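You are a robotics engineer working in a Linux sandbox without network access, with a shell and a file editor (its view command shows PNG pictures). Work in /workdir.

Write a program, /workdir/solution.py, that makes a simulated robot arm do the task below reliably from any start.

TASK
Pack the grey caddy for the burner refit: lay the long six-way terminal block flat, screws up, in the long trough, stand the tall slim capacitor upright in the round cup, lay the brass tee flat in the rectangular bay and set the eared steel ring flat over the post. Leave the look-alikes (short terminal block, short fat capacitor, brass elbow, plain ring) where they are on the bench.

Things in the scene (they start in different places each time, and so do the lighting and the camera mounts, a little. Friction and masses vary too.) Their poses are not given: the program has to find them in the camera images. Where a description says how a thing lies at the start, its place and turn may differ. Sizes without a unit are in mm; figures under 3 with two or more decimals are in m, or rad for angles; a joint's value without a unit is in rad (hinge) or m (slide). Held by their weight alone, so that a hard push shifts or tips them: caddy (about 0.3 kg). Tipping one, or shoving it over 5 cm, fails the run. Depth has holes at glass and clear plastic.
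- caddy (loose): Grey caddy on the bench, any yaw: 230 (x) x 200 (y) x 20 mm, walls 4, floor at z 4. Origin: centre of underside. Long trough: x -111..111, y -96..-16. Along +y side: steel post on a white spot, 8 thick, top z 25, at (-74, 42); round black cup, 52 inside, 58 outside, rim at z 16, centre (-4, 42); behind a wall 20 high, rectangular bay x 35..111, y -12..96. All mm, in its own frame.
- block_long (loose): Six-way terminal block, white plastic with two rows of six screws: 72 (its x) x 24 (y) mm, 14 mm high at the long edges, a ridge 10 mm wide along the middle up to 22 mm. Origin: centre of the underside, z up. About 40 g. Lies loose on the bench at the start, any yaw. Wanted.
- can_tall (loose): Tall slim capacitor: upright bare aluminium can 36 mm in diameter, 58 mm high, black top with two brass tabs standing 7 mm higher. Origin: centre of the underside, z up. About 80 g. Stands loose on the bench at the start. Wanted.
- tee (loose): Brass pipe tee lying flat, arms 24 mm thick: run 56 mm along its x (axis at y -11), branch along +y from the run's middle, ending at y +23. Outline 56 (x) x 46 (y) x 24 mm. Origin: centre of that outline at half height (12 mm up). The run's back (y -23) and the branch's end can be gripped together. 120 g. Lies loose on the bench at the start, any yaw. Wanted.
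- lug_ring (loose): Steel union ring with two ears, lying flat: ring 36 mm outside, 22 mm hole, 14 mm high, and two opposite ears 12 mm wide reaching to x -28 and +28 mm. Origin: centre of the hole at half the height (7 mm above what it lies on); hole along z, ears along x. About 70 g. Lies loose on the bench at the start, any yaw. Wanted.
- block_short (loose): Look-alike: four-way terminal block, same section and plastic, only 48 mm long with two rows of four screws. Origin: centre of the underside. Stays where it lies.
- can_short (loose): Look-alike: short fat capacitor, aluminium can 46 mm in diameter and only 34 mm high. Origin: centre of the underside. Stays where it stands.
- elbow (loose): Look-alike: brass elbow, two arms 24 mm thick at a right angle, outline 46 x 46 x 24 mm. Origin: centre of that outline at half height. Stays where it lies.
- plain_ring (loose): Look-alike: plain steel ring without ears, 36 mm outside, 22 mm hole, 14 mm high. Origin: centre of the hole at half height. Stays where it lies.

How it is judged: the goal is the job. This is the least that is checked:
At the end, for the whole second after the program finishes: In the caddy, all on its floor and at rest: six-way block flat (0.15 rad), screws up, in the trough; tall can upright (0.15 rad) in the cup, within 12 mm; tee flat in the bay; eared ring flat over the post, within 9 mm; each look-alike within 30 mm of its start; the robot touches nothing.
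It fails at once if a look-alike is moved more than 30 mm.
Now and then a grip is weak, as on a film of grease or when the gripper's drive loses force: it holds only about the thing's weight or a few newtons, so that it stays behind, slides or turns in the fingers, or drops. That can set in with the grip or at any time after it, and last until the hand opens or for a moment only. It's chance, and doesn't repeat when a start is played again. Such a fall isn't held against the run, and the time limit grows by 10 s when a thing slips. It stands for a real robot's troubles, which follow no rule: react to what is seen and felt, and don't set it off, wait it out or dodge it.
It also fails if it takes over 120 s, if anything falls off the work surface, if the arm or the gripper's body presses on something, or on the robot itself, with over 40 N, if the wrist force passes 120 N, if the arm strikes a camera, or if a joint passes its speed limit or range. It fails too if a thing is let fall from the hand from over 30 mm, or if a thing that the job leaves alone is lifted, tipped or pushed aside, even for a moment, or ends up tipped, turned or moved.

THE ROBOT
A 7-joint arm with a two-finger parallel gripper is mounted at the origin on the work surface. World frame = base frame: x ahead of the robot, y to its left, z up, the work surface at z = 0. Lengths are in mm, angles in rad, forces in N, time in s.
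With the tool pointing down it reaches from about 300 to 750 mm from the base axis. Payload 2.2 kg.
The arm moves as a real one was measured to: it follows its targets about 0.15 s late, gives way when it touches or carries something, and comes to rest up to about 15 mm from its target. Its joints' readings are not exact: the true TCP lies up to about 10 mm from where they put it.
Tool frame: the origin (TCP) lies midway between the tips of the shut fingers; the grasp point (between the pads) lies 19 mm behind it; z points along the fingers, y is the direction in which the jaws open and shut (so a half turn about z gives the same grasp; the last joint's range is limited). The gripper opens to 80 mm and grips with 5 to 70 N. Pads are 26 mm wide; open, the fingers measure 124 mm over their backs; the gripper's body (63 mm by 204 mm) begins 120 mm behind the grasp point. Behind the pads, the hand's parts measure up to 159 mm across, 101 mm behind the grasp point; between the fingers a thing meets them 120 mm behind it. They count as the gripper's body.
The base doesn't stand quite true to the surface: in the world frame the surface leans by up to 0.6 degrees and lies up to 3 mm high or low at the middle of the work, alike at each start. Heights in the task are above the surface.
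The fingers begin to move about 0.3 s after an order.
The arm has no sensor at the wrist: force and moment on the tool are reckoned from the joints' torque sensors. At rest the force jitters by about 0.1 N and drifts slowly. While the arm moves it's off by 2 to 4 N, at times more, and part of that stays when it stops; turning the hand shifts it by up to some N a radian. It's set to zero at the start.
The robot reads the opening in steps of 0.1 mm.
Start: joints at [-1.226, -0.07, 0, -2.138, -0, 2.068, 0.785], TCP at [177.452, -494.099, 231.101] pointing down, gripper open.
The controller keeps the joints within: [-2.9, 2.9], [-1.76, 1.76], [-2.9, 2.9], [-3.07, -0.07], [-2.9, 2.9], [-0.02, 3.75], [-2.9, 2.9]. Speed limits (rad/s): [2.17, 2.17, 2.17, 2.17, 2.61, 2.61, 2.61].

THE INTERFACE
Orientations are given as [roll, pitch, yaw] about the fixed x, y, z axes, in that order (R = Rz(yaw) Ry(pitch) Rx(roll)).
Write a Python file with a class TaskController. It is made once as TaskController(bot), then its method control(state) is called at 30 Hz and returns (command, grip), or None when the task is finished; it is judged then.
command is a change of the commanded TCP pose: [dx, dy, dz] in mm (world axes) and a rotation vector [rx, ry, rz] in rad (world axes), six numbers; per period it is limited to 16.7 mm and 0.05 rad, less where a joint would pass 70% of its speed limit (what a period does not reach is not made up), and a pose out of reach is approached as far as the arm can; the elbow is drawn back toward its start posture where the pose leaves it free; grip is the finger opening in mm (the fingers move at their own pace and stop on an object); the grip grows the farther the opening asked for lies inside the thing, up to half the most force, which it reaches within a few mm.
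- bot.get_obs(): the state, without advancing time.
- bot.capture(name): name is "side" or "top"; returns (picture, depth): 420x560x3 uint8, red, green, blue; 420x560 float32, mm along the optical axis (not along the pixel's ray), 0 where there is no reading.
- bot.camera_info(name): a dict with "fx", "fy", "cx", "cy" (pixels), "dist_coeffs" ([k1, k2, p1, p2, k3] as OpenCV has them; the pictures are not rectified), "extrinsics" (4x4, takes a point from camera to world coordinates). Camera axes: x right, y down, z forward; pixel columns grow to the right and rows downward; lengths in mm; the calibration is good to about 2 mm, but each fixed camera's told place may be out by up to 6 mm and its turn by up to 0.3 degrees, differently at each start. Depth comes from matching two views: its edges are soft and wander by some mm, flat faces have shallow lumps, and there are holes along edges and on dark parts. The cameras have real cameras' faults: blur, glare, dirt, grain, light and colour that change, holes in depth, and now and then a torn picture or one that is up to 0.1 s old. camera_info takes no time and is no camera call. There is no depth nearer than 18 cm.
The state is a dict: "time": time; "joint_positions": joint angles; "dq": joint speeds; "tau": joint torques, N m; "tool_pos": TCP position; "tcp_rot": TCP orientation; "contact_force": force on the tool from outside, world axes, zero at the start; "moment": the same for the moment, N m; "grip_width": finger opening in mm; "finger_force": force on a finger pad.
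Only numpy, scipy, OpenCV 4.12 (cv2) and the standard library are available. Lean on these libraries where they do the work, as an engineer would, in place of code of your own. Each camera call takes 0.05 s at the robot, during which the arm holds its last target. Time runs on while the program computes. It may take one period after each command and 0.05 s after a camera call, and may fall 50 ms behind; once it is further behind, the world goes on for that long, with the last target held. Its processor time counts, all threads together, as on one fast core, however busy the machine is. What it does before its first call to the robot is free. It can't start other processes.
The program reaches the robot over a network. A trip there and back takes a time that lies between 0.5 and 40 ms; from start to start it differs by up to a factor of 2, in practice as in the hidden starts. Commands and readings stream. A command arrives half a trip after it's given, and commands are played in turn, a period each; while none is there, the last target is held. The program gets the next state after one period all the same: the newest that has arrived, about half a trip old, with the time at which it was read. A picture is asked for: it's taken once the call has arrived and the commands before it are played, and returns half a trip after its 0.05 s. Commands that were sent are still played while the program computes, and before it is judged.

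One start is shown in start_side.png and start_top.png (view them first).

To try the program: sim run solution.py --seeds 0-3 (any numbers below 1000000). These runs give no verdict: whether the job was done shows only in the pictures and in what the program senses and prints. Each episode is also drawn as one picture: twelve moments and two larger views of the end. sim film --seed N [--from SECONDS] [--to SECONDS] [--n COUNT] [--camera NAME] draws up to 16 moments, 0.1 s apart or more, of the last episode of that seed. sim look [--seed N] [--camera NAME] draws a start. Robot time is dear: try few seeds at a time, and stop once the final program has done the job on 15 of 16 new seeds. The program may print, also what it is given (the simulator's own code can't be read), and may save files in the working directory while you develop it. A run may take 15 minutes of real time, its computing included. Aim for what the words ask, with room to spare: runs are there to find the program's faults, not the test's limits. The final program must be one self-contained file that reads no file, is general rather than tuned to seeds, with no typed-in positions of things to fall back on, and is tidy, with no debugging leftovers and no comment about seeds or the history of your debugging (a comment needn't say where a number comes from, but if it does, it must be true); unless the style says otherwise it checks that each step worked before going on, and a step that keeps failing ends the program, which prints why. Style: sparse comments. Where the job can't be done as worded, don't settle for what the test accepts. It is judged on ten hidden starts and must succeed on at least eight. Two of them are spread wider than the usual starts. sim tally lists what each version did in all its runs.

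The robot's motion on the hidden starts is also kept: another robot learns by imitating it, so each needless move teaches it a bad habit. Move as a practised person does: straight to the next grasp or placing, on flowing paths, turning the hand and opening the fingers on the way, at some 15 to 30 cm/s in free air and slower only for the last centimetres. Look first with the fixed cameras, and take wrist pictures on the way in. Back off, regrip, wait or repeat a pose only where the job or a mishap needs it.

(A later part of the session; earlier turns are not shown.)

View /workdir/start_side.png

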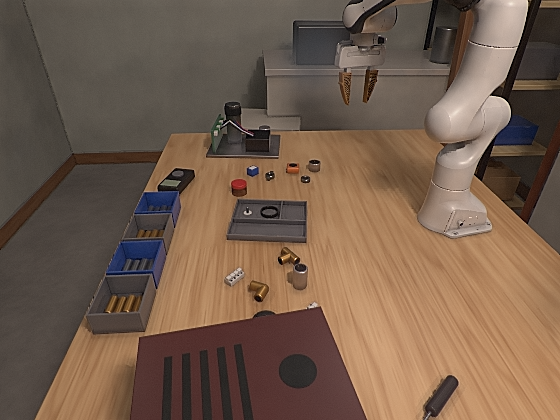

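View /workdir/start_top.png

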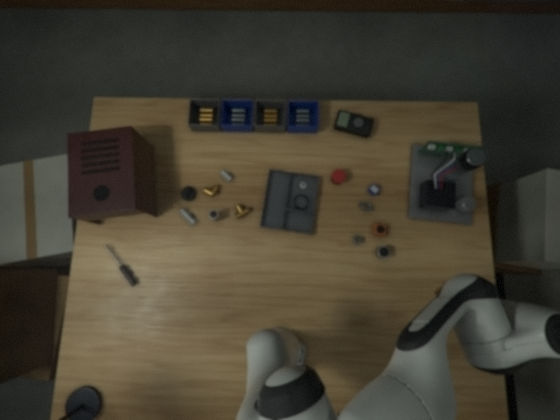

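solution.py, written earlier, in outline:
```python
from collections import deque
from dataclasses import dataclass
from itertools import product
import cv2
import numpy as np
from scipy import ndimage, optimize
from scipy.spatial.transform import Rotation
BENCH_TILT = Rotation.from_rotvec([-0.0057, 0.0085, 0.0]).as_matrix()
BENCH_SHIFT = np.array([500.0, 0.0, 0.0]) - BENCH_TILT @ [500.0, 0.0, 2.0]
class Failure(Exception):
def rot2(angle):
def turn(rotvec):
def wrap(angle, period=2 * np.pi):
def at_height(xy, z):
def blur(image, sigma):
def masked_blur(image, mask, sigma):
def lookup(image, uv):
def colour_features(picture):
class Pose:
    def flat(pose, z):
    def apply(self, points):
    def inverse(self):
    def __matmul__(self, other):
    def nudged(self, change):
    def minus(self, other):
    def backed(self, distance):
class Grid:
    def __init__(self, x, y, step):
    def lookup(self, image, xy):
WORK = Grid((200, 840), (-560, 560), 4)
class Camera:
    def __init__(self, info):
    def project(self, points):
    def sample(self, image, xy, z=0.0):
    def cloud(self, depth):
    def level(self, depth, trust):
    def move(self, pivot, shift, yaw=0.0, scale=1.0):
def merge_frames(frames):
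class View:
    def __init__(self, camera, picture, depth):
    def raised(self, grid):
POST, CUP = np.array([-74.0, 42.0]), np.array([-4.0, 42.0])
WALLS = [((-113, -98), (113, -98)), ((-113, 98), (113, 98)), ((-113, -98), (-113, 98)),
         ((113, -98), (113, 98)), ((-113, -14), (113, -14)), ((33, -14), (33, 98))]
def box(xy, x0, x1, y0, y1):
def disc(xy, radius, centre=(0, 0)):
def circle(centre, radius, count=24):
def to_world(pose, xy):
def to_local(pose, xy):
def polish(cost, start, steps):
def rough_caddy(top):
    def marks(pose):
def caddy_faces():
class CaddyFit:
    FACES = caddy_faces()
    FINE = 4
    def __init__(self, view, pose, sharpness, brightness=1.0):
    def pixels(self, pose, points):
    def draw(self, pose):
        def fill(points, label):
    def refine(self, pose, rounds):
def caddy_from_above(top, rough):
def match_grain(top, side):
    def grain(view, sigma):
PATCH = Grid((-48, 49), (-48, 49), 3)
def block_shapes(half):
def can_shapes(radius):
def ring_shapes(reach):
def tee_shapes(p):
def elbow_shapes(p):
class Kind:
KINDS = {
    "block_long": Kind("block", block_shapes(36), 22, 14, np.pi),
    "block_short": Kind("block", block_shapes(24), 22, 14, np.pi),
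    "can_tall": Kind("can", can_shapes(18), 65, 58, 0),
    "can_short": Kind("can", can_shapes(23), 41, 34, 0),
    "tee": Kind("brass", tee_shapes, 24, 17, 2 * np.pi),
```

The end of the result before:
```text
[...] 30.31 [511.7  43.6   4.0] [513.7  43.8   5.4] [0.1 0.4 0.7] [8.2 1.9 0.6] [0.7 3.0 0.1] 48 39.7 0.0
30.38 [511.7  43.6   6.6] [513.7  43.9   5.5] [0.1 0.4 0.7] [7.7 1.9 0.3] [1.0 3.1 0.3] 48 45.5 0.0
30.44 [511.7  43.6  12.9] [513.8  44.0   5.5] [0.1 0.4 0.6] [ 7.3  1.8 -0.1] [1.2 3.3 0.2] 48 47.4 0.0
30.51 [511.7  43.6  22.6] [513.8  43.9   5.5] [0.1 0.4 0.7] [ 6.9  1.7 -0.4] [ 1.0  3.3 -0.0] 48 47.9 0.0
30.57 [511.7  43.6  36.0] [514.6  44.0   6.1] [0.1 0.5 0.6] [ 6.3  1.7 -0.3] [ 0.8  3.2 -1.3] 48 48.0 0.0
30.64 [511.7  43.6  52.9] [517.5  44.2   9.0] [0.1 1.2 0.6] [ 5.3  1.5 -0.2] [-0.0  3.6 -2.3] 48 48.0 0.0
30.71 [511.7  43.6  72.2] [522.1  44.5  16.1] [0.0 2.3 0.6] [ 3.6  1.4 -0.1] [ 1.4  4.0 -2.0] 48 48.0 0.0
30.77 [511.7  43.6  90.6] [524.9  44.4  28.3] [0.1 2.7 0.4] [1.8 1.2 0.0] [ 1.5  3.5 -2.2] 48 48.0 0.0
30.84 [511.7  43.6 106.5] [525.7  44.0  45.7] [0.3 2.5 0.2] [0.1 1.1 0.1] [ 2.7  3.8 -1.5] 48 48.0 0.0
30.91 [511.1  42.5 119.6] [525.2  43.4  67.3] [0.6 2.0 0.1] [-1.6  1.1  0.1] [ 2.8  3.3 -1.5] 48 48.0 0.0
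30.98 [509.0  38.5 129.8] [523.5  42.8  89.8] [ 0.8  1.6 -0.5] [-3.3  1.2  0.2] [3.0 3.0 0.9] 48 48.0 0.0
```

```bash
cd /workdir; export OMP_NUM_THREADS=1 OPENBLAS_NUM_THREADS=1; rm data/r1.pkl; cat > id.py <<'E'
from solution import *
import pickle
np.set_printoptions(suppress=True,precision=2,linewidth=170)
D=[]
for k in(0,1):
    L=pickle.load(open(f'data/e{k}.pkl','rb'))['log'];R0=Rotation.from_euler('xyz',L[0][0]['tcp_rot']).as_matrix();y0=L[0][0]['tcp_rot'][2]
    t=np.array([l[0]['time'] for l in L]);C=np.array([[*l[1],l[2]] for l in L]);dq=np.array([l[0]['dq'] for l in L]);q=np.array([l[0]['joint_positions'] for l in L])
    ddq=np.gradient(ndimage.gaussian_filter1d(dq,1,axis=0),t,axis=0)
    D.append((L,t,C,dq,ddq,q,R0,y0))
W=np.array([1,1,1,300,300,300])
for d in(0,.033,.05,.066,.1):
  for eps in(.003,.01,.03):
    A=[];b=[]
    for L,t,C,dq,ddq,q,R0,y0 in D:
        for i in range(5,len(L),2):
            st=L[i][0]
            if st['tool_pos'][2]<12 or t[min(i+1,len(t)-1)]-t[i-5]>.23:continue
            c=[np.interp(t[i]-d,t,C[:,j]) for j in range(4)]
            e=Pose(np.array(c[:3]),turn([0,0,c[3]-y0])@R0).minus(Pose(st['tool_pos'],Rotation.from_euler('xyz',st['tcp_rot']).as_matrix()))
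            J=jacobian(q[i],st['tool_pos']);A.append(np.hstack([J*dq[i],J*np.tanh(dq[i]/eps),J*ddq[i],J])*W[:,None]);b.append(e*W)
    A=np.vstack(A);b=np.concatenate(b);x=np.linalg.solve(A.T@A+np.eye(28)*100,A.T@b);print(d,eps,(b-A@x).reshape(-1,6).std(0))
    if eps==.01:print(x.reshape(4,7)*1000)
L,t,C,dq,ddq,q,R0,y0=D[0]
for i in range(800,850,2):print(q[i]*1000,dq[i]*100)
E
python3 id.py
```

```text
0 0.003 [3.97 3.37 3.26 2.79 4.81 4.13]
0 0.01 [3.99 3.28 3.23 2.83 4.89 4.1 ]
[[178.43 199.12 187.8  203.04 145.86 220.96 214.72]
 [  0.97   5.12  -0.01   1.12  12.59  14.49  20.67]
 [ 14.58  19.02  12.93  16.87   8.9   17.18  18.39]
 [-12.71  -1.71  12.08   1.54  -2.66  -2.81   3.83]]
0 0.03 [3.99 3.29 3.22 2.91 5.05 4.22]
0.033 0.003 [3.68 3.19 2.69 2.71 4.65 3.76]
0.033 0.01 [3.7  3.1  2.67 2.74 4.73 3.75]
[[147.29 181.86 155.45 179.32 113.83 198.46 187.36]
 [  0.89   3.97   0.14   0.85  12.69  14.73  18.73]
 [ 10.43  16.37   9.28  13.67   6.24  14.02  12.38]
 [-12.3   -1.2   11.61   2.35  -2.51  -3.24   3.56]]
0.033 0.03 [3.7  3.11 2.67 2.82 4.9  3.89]
0.05 0.003 [3.56 3.12 2.48 2.68 4.58 3.64]
0.05 0.01 [3.57 3.03 2.47 2.71 4.66 3.63]
[[130.91 171.75 138.48 166.19  97.23 185.8  172.27]
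 [  0.86   3.45   0.23   0.77  12.73  14.87  18.05]
 [  8.6   14.9    7.7   12.05   5.12  12.37   9.61]
 [-12.11  -0.97  11.4    2.7   -2.45  -3.43   3.44]]
0.05 0.03 [3.57 3.04 2.46 2.79 4.83 3.78]
0.066 0.003 [3.45 3.06 2.33 2.66 4.52 3.55]
0.066 0.01 [3.46 2.97 2.32 2.68 4.6  3.55]
[[115.48 162.21 122.51 153.82  81.6  173.86 158.05]
 [  0.84   2.97   0.32   0.7   12.78  15.01  17.42]
 [  6.89  13.52   6.22  10.52   4.07  10.82   7.  ]
 [-11.94  -0.76  11.21   3.03  -2.38  -3.61   3.32]]
0.066 0.03 [3.46 2.98 2.31 2.76 4.77 3.71]
0.1 0.003 [3.26 2.97 2.15 2.62 4.42 3.46]
0.1 0.01 [3.28 2.87 2.15 2.64 4.5  3.46]
[[ 82.19 139.35  88.1  125.71  48.41 146.31 126.05]
 [  0.84   2.12   0.53   0.67  12.84  15.34  16.65]
 [  3.94  10.53   3.77   7.5    2.41   7.65   2.25]
 [-11.62  -0.4   10.85   3.61  -2.27  -3.92   3.11]]
0.1 0.03 [3.28 2.88 2.14 2.72 4.67 3.62]
[  233.07  -205.95  -267.37 -2942.04  -160.3   2722.8   -658.34] [ 0.09 -0.04  0.04  0.34  0.    0.07  0.06]
[  233.07  -205.94  -267.38 -2942.04  -160.29  2722.83  -658.34] [ 0.04 -0.09 -0.11  0.3   0.06  0.13 -0.07]
[  233.05  -205.97  -267.39 -2942.    -160.29  2722.82  -658.33] [ 0.    0.05  0.06 -0.02 -0.04 -0.03  0.01]
[  233.08  -205.95  -267.37 -2942.03  -160.29  2722.84  -658.35] [-0.    0.03  0.01 -0.08 -0.01 -0.05 -0.08]
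[  233.03  -205.96  -267.33 -2942.03  -160.31  2722.82  -658.36] [-0.05 -0.    0.11  0.    0.08 -0.09  0.12]
[  233.07  -205.96  -267.38 -2942.04  -160.31  2722.81  -658.42] [ 0.    0.03 -0.04  0.12 -0.11 -0.15 -0.11]
[  233.06  -205.94  -267.38 -2942.    -160.28  2722.81  -658.6 ] [ 0.02  0.07  0.06 -0.11  0.   -0.1  -0.37]
[  233.07  -205.95  -267.39 -2942.04  -160.29  2722.81  -658.92] [-0.02 -0.   -0.   -0.01  0.01  0.13 -0.54]
[  233.05  -205.58  -267.38 -2942.01  -160.28  2723.01  -659.35] [ 0.01  1.31 -0.14 -0.11  0.02  1.13 -0.67]
[  233.06  -203.77  -267.39 -2942.04  -160.07  2724.82  -659.84] [-0.08  4.08 -0.09 -0.06  0.85  4.43 -1.08]
[  233.05  -200.08  -267.36 -2942.02  -159.05  2728.53  -660.85] [-0.03  6.96  0.    0.01  1.92  6.8  -1.99]
[  233.07  -194.81  -267.36 -2942.02  -157.57  2733.7   -662.24] [-0.01  8.79 -0.02 -0.01  2.41  8.36 -2.27]
[  233.07  -188.43  -267.36 -2942.03  -155.85  2739.72  -663.77] [-0.07 10.05 -0.04  0.09  2.65  9.44 -2.36]
[  233.06  -181.61  -267.39 -2942.03  -153.98  2746.19  -665.4 ] [ 0.05 10.32  0.03  0.07  2.88  9.72 -2.46]
[  233.07  -174.79  -267.39 -2942.05  -152.    2752.71  -667.11] [-0.   10.12 -0.03 -0.    3.02  9.86 -2.52]
[  233.07  -168.18  -267.39 -2942.02  -149.94  2759.14  -668.83] [-0.    9.68 -0.17  0.08  3.22  9.51 -2.65]
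[  233.07  -161.89  -267.38 -2942.03  -147.76  2765.33  -670.69] [ 0.01  9.33 -0.01 -0.01  3.38  9.14 -2.7 ]
[  233.06  -155.86  -267.38 -2942.02  -145.47  2771.36  -672.64] [-0.12  8.96 -0.1  -0.08  3.49  8.93 -2.96]
[  233.07  -150.02  -267.37 -2942.03  -143.08  2777.27  -674.66] [-0.07  8.75 -0.08  0.11  3.75  8.82 -3.15]
[  233.05  -144.21  -267.38 -2942.04  -140.59  2783.11  -676.8 ] [-0.06  8.75  0.05  0.08  3.87  8.9  -3.37]
[  233.08  -138.43  -267.38 -2942.01  -137.91  2788.93  -679.08] [ 0.08  8.65  0.07  0.07  4.13  8.69 -3.4 ]
[  233.28  -132.6   -267.35 -2942.02  -135.    2794.82  -681.39] [ 0.72  8.74 -0.08  0.11  4.5   8.89 -3.46]
[  233.97  -126.76  -267.37 -2942.01  -131.83  2800.86  -683.68] [ 1.27  8.06 -0.07  0.14  4.73 10.26 -3.26]
[  234.53  -123.5   -267.37 -2942.04  -128.83  2805.19  -685.51] [ 0.17  0.99 -0.02 -0.03  4.05  1.61 -2.59]
[  234.54  -123.45  -267.56 -2942.05  -125.91  2805.39  -687.68] [-0.01 -0.23 -0.44  0.13  4.78  0.07 -4.  ]
```

```bash
cd /workdir; export OMP_NUM_THREADS=1 OPENBLAS_NUM_THREADS=1; cat > kin.py <<'E'
from solution import *
def fk(q):
    o,f=np.zeros(3),np.eye(3)
    for an,(a,d,al) in zip(q,LINKS):
        f=f@[[1,0,0],[0,1-abs(al),-al],[0,al,1-abs(al)]];o=o+f@[a,0,d];f[:,:2]=f[:,:2]@rot2(an)
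    return Pose(o+312.3*f[:,2],f@turn([0,0,-np.pi/4]))
Q0=np.array([-1.226,-0.07,0,-2.138,0,2.068,0.785])
def ik(q,goal,k):
    for it in range(3):
        p=fk(q);J=jacobian(q,p.pos);Ji=np.linalg.pinv(J)
        q=q+Ji@goal.minus(p)+(k*(np.eye(7)-Ji@J)@(Q0-q) if it==0 else 0)
    return q
E
cat > id.py <<'E'
from kin import *
import pickle
from multiprocessing import Pool
np.set_printoptions(suppress=True,precision=4,linewidth=170)
D=[]
for k in(0,1):
    L=pickle.load(open(f'data/e{k}.pkl','rb'))['log'];R0=Rotation.from_euler('xyz',L[0][0]['tcp_rot']).as_matrix();y0=L[0][0]['tcp_rot'][2]
    L=L[:next(i for i,l in enumerate(L) if l[0]['tool_pos'][2]<8)]
    t=np.array([l[0]['time'] for l in L]);q=np.array([l[0]['joint_positions'] for l in L]);best=None
    for kk in(0,.01,.02,.033,.05,.1,.2):
        c=[q[0]]
        for l in L:c.append(ik(c[-1],Pose(l[1],turn([0,0,l[2]-y0])@R0),kk))
        c=np.array(c[1:]);e=np.std(c[:-5,2]-q[5:,2]);print(kk,e,end='; ')
        if best is None or e<best[0]:best=e,c
    print();D.append((t,best[1],q))
def sim(t,c,p):
    d,w,z,f=p;dt=.005;T=np.arange(t[0],t[-1],dt);u=c[np.clip(np.searchsorted(t,T-d)-1,0,None)]*.5+c[np.clip(np.searchsorted(t,T-d-.0166)-1,0,None)]*.5;u=np.interp(T-d,t+.0333,c);x=c[0];v=0;o=[]
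    for ui in u.tolist():
        v+=dt*(w*w*(ui-x)-2*z*w*v);fr=dt*w*w*f;v=v-fr if v>fr else v+fr if v<-fr else 0;x+=v*dt;o.append(x)
    return np.interp(t,T,o)
def fit(j):
    F=lambda p:np.concatenate([(lambda r:r-0*np.median(r))(sim(t,c[:,j],p)-q[:,j]) for t,c,q in D])
    r=optimize.least_squares(F,[.03,14,.8,.005],bounds=([-.03,3,.1,0],[.15,60,3,.05]),x_scale=[.01,2,.1,.002],diff_step=.02,loss='soft_l1',f_scale=.002);return r.x,r.fun.std(),np.median(abs(r.fun))
for r in Pool(4).map(fit,range(7)):print(*r)
E
python3 id.py
```

```text
0 0.28184052837205104; 0.01 0.22679649578128064; 0.02 0.23011080722483446; 0.033 0.23394891813707777; 0.05 0.2369008510179121; 0.1 0.2406326599256762; 0.2 0.24277245849809387; 
0 0.11466798119377909; 0.01 0.20703389407258127; 0.02 0.23871890677563723; 0.033 0.25324478436719183; 0.05 0.260596271183607; 0.1 0.2670385001694038; 0.2 0.2697808075179978; 
[-0.03 60.    0.1   0.  ] 0.1876137366003483 0.3430956306858048
[-0.03   20.4047  2.9999  0.0171] 0.043857137493054615 0.02354123168617897
[-0.03   14.0366  3.      0.05  ] 0.24526310786152555 0.39374612905090545
[ 0.0428 15.2045  1.2036  0.0257] 0.013025652510019197 0.006732647457458274
[0.15 3.   3.   0.05] 0.12643429006515738 0.09240895684589634
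[ 0.0453 19.7617  1.7497  0.0319] 0.01668748424452921 0.019105823161223556
[-0.03    7.2767  0.6684  0.05  ] 0.10817557234108041 0.1062460743136597
```

```bash
cd /workdir; export OMP_NUM_THREADS=1 OPENBLAS_NUM_THREADS=1; python3 - <<'E'
s=open('id.py').read()
a=s.index("    for kk in");b=s.index("def sim")
s=s[:a]+'''    c=[]
    for i,l in enumerate(L):
        qq=np.array([np.interp(t[i]+.16,t,q[:,j]) for j in range(7)]);g=Pose(l[1],turn([0,0,l[2]-y0])@R0)
        for _ in range(3):
            p=fk(qq);W=np.array([1,1,.2,1,1,1,1]);qq=qq+W*(np.linalg.pinv(jacobian(qq,p.pos)*W)@g.minus(p))
        c.append(qq)
    D.append((t,np.array(c),q));print(q[::60,[0,2,4]].T)
'''+s[b:]
open('id.py','w').write(s)
E
python3 id.py
```

```text
[[-1.226  -0.8554 -0.7279 -0.5679 -0.1812 -0.1811  0.2791  0.4792  0.5591  0.6038  0.714   0.6543  0.4754  0.2431]
 [ 0.      0.2459  0.2029  0.1802  0.1832  0.1844  0.2451  0.0628  0.1071  0.0696 -0.0744  0.0039 -0.1364 -0.2674]
 [-0.     -0.0129 -0.0633 -0.0849 -0.0674 -0.0673 -0.0487 -0.0325 -0.0275 -0.0275  0.0091  0.0037 -0.0382 -0.1603]]
[[-1.226  -0.8631 -0.7856 -0.7538 -0.2746 -0.0564  0.0135  0.3872  0.4504  0.5086  0.5086]
 [ 0.      0.2374  0.1761  0.1455  0.1659 -0.0742 -0.1182  0.1683  0.1082  0.049   0.0089]
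 [ 0.     -0.0154 -0.0243 -0.0243 -0.0762  0.0296  0.0671  0.0162  0.0115  0.0099  0.0094]]
[ 0.0682 13.0671  0.5231  0.0012] 0.002542276355120789 0.00165087756663055
[0.0984 9.9796 0.571  0.0176] 0.007237517803793074 0.0034976635578888027
[ 0.1202 51.0922  0.3592  0.    ] 0.0003934334756189688 0.00022351663201117125
[ 0.0308 10.5557  0.9004  0.0242] 0.011880744335345628 0.004789483784491511
[-0.03   26.1158  3.      0.0119] 0.005283481001957576 0.0021251060674636283
[ 0.1197 37.1396  1.4306  0.0318] 0.009375680611078147 0.006912868468332389
[ 0.0927 39.6115  2.0412  0.0173] 0.007639559956641565 0.005318256100513452
```

```bash
cd /workdir; export OMP_NUM_THREADS=1 OPENBLAS_NUM_THREADS=1; python3 - <<'E'
s=open('id.py').read()
s=s[:s.index("def sim")]+'''
t,c,q=D[1];im=np.full((7*220,1900,3),255,np.uint8)
for j in range(7):
    X=(t/t[-1]*1890);cv2.line(im,(0,j*220+110),(1900,j*220+110),(180,180,180))
    for y,col in(((np.interp(t-.15,t,c[:,j])-q[:,j])*2000,(0,0,255)),(np.gradient(c[:,j],t)*80,(255,0,0)),(np.gradient(q[:,j],t)*80,(0,150,0))):
        cv2.polylines(im,[np.c_[X,j*220+110-y].astype(np.int32)],False,col)
cv2.imwrite('o.png',im);print(t[-1])
'''
open('id2.py','w').write(s)
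E
python3 id2.py | tail -1
```

View /workdir/o.png

```text
20.8917
```

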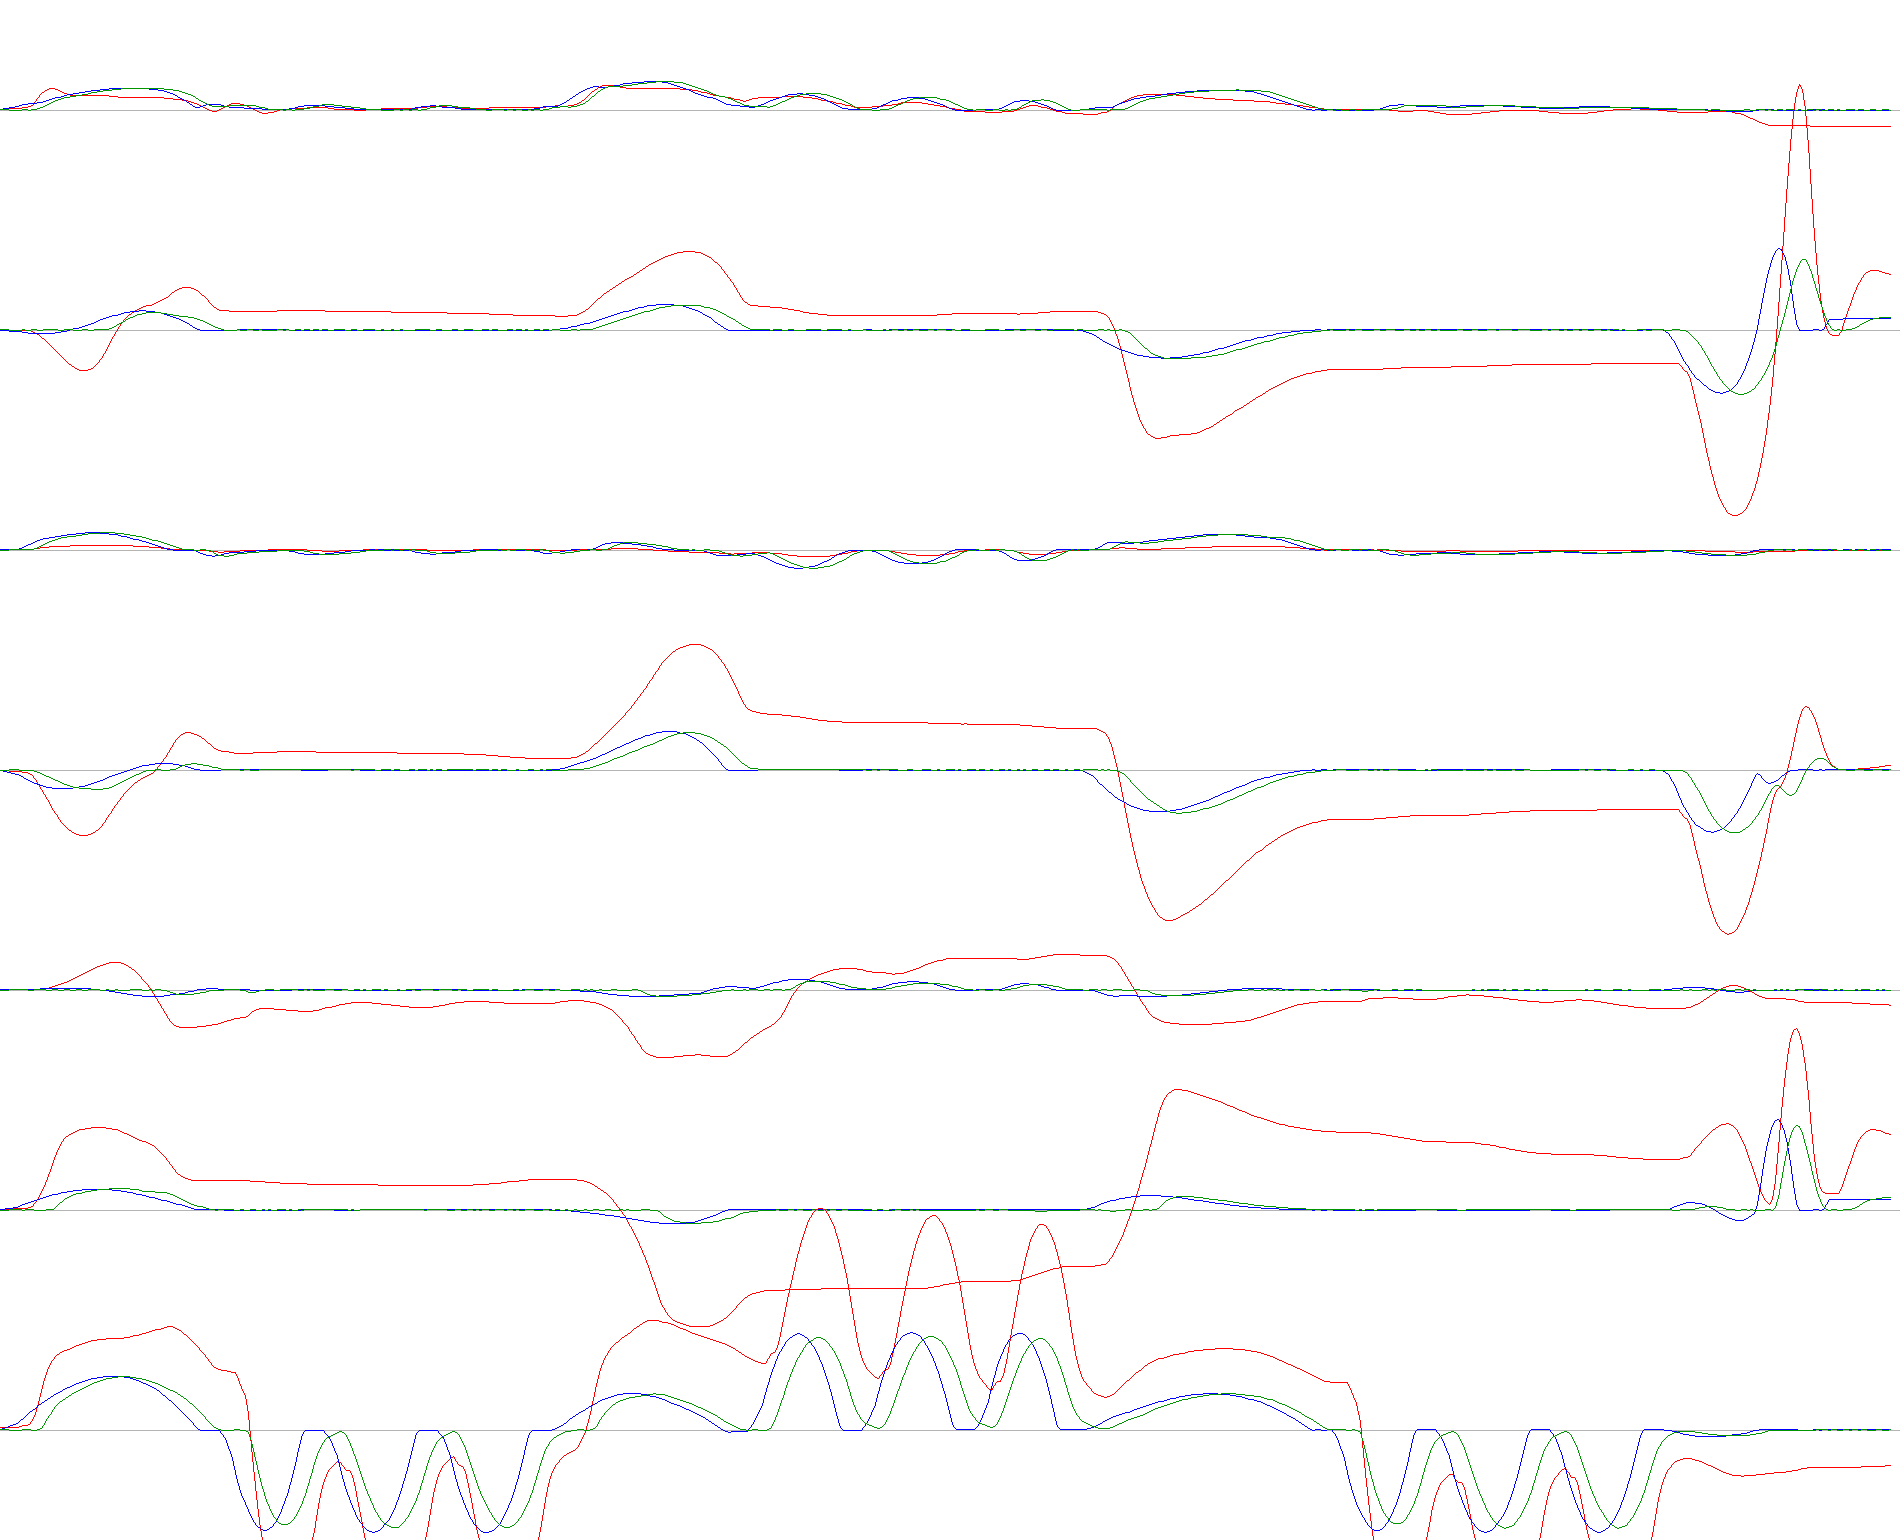

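```bash
cd /workdir; export OMP_NUM_THREADS=1 OPENBLAS_NUM_THREADS=1; cat >> kin.py <<'E'
MASS=[(2,3.2,[0,0,-.07]),(3,3.6,[-.05,.1,0]),(4,1.2,[0,.04,-.04]),(5,1.7,[.06,-.014,0]),(6,1.7,[0,0,.13])]
def mass(q):
    o,f=np.zeros(3),np.eye(3);O=[];A=[];F=[]
    for an,(a,d,al) in zip(q,LINKS):
        f=f@[[1,0,0],[0,1-abs(al),-al],[0,al,1-abs(al)]];o=o+f@[a,0,d]/1000;f[:,:2]=f[:,:2]@rot2(an);O.append(o);A.append(f[:,2].copy());F.append(f.copy())
    O=np.array(O);A=np.array(A);M=np.zeros((7,7))
    for i,m,c in MASS:
        J=np.cross(A,O[i]+F[i]@c-O);J[i+1:]=0;W=A.copy();W[i+1:]=0;M+=m*J@J.T+.012*W@W.T
    return M
def jm(q,back):
    p=fk(q);J=jacobian(q,p.pos-back*p.rot[:,2]);J[:3]/=1000;return J
KQ=np.array([40,30,50,25,35,25,10.]);DQ=np.array([4,6,5,5,3,2,1.])
def gains(P,J,M):
    # P: kq scale, kx, kr, dq scale, dx, dr, armature, delay, friction(7), viscous(7)
    return (np.diag(KQ*P[0])+J.T@(np.repeat(P[1:3],3)[:,None]*J),np.diag(DQ*P[3]+P[15:22])+J.T@(np.repeat(P[4:6],3)[:,None]*J),M+np.eye(7)*P[6])
E
cat > id.py <<'E'
from kin import *
import pickle
from multiprocessing import Pool
np.set_printoptions(suppress=True,precision=3,linewidth=170)
D=[]
for k in(0,1):
    L=pickle.load(open(f'data/e{k}.pkl','rb'))['log'];R0=np.diag([1,-1,-1.]);y0=L[0][0]['tcp_rot'][2]
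    L=L[:next(i for i,l in enumerate(L) if l[0]['tool_pos'][2]<8)]
    t=np.array([l[0]['time'] for l in L]);q=np.array([l[0]['joint_positions'] for l in L]);c=[]
    for i,l in enumerate(L):
        qq=np.array([np.interp(t[i]+.16,t,q[:,j]) for j in range(7)]);g=Pose(l[1],turn([0,0,l[2]-y0])@Rotation.from_euler('xyz',L[0][0]['tcp_rot']).as_matrix())
        for _ in range(3):
            p=fk(qq);qq=qq+(np.linalg.pinv(jacobian(qq,p.pos))@g.minus(p))
        c.append(qq)
    D.append((t,np.array(c),q,[mass(x) for x in q],np.array([jm(x,0) for x in q])))
def sim(PS,back,t,c,q,M,J):
    n=len(PS);x=np.tile(q[0],(n,1));v=np.zeros((n,7));out=[x];fr=np.zeros((n,7));F=PS[:,8:15]
    for i in range(len(t)-1):
        Jb=jm(q[i],back);G=[gains(P,Jb,M[i]) for P in PS];K,Dm,Mm=(np.array([g[k] for g in G]) for k in range(3));ns=max(1,round((t[i+1]-t[i])/.0083));dt=(t[i+1]-t[i])/ns
        A=np.linalg.inv(Mm+dt*Dm);dg=np.einsum('nii->ni',A)
        for s in range(ns):
            u=np.stack([np.interp(t[i]+(s+.5)*dt-PS[:,7],t,c[:,j]) for j in range(7)],1)
            w=np.einsum('nij,nj->ni',A,np.einsum('nij,nj->ni',Mm,v)+dt*np.einsum('nij,nj->ni',K,u-x)-dt*fr)
            for _ in range(2):
              for j in range(7):
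                nf=np.clip(fr[:,j]+w[:,j]/dg[:,j]/dt,-F[:,j],F[:,j]);w-=A[:,:,j]*((nf-fr[:,j])*dt)[:,None];fr[:,j]=nf
            v=w;x=x+v*dt
        out.append(x)
    e=np.einsum('tij,tnj->nti',J,np.array(out)-q[:,None]);return e*[1e3,1e3,1e3,200,200,100]
def fit(a):
    back,P=a;P=np.array(P,float);sc=np.r_[.2,100,5,.2,10,.5,.03,.01,[.1]*7,[.3]*7];P0=P.copy()
    for it in range(12):
        PS=np.vstack([P,P+np.diag(sc*.3)]);E=np.concatenate([sim(PS,back,*d) for d in D],1);r=E[0].ravel();Jc=(E[1:]-E[0]).reshape(22,-1).T/.3
        P=P-sc*np.linalg.solve(Jc.T@Jc+np.eye(22)*(60+5),Jc.T@r+5*(P-P0)/sc);P=np.maximum(P,np.r_[.1,10,0,0,0,0,.01,0,[0]*7,[-.5]*7])
    return back,E[0].std(0),P
for r in Pool(4).map(fit,[(b,[1,kx,15,1,37,2,.1,.03]+[.6]*7+[.2]*7) for b in(312,209) for kx in(400,750)]):print(*r)
E
time python3 id.py
```

```text
312 [1.289 1.034 0.786 1.049 1.841 0.371] [  1.27  451.242  11.413   1.046  34.848   1.99    0.149   0.084   0.526   0.966   0.409   0.498   0.703   0.936   0.446   0.435   0.717   0.179  -0.5     0.254   1.56
   0.474]
312 [1.286 1.03  0.782 1.048 1.835 0.376] [  1.307 462.021  11.754   1.059  34.772   2.031   0.149   0.086   0.536   0.992   0.418   0.512   0.724   0.964   0.461   0.434   0.774   0.176  -0.5     0.264   1.584
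   0.475]
209 [0.86  0.712 0.572 0.602 0.494 0.385] [  0.748 543.354   8.703   0.813  37.826   1.268   0.075   0.095   0.475   0.768   0.235   0.754   0.527   0.658   0.312   0.7    -0.024   0.073  -0.085   0.202   0.133
   0.085]
209 [0.859 0.707 0.57  0.605 0.496 0.393] [  0.775 563.988   8.967   0.828  38.164   1.286   0.075   0.097   0.492   0.789   0.241   0.78    0.544   0.68    0.322   0.666   0.042   0.07   -0.033   0.218   0.132
   0.088]

real	1m2.237s
user	3m44.179s
sys	0m0.461s
```

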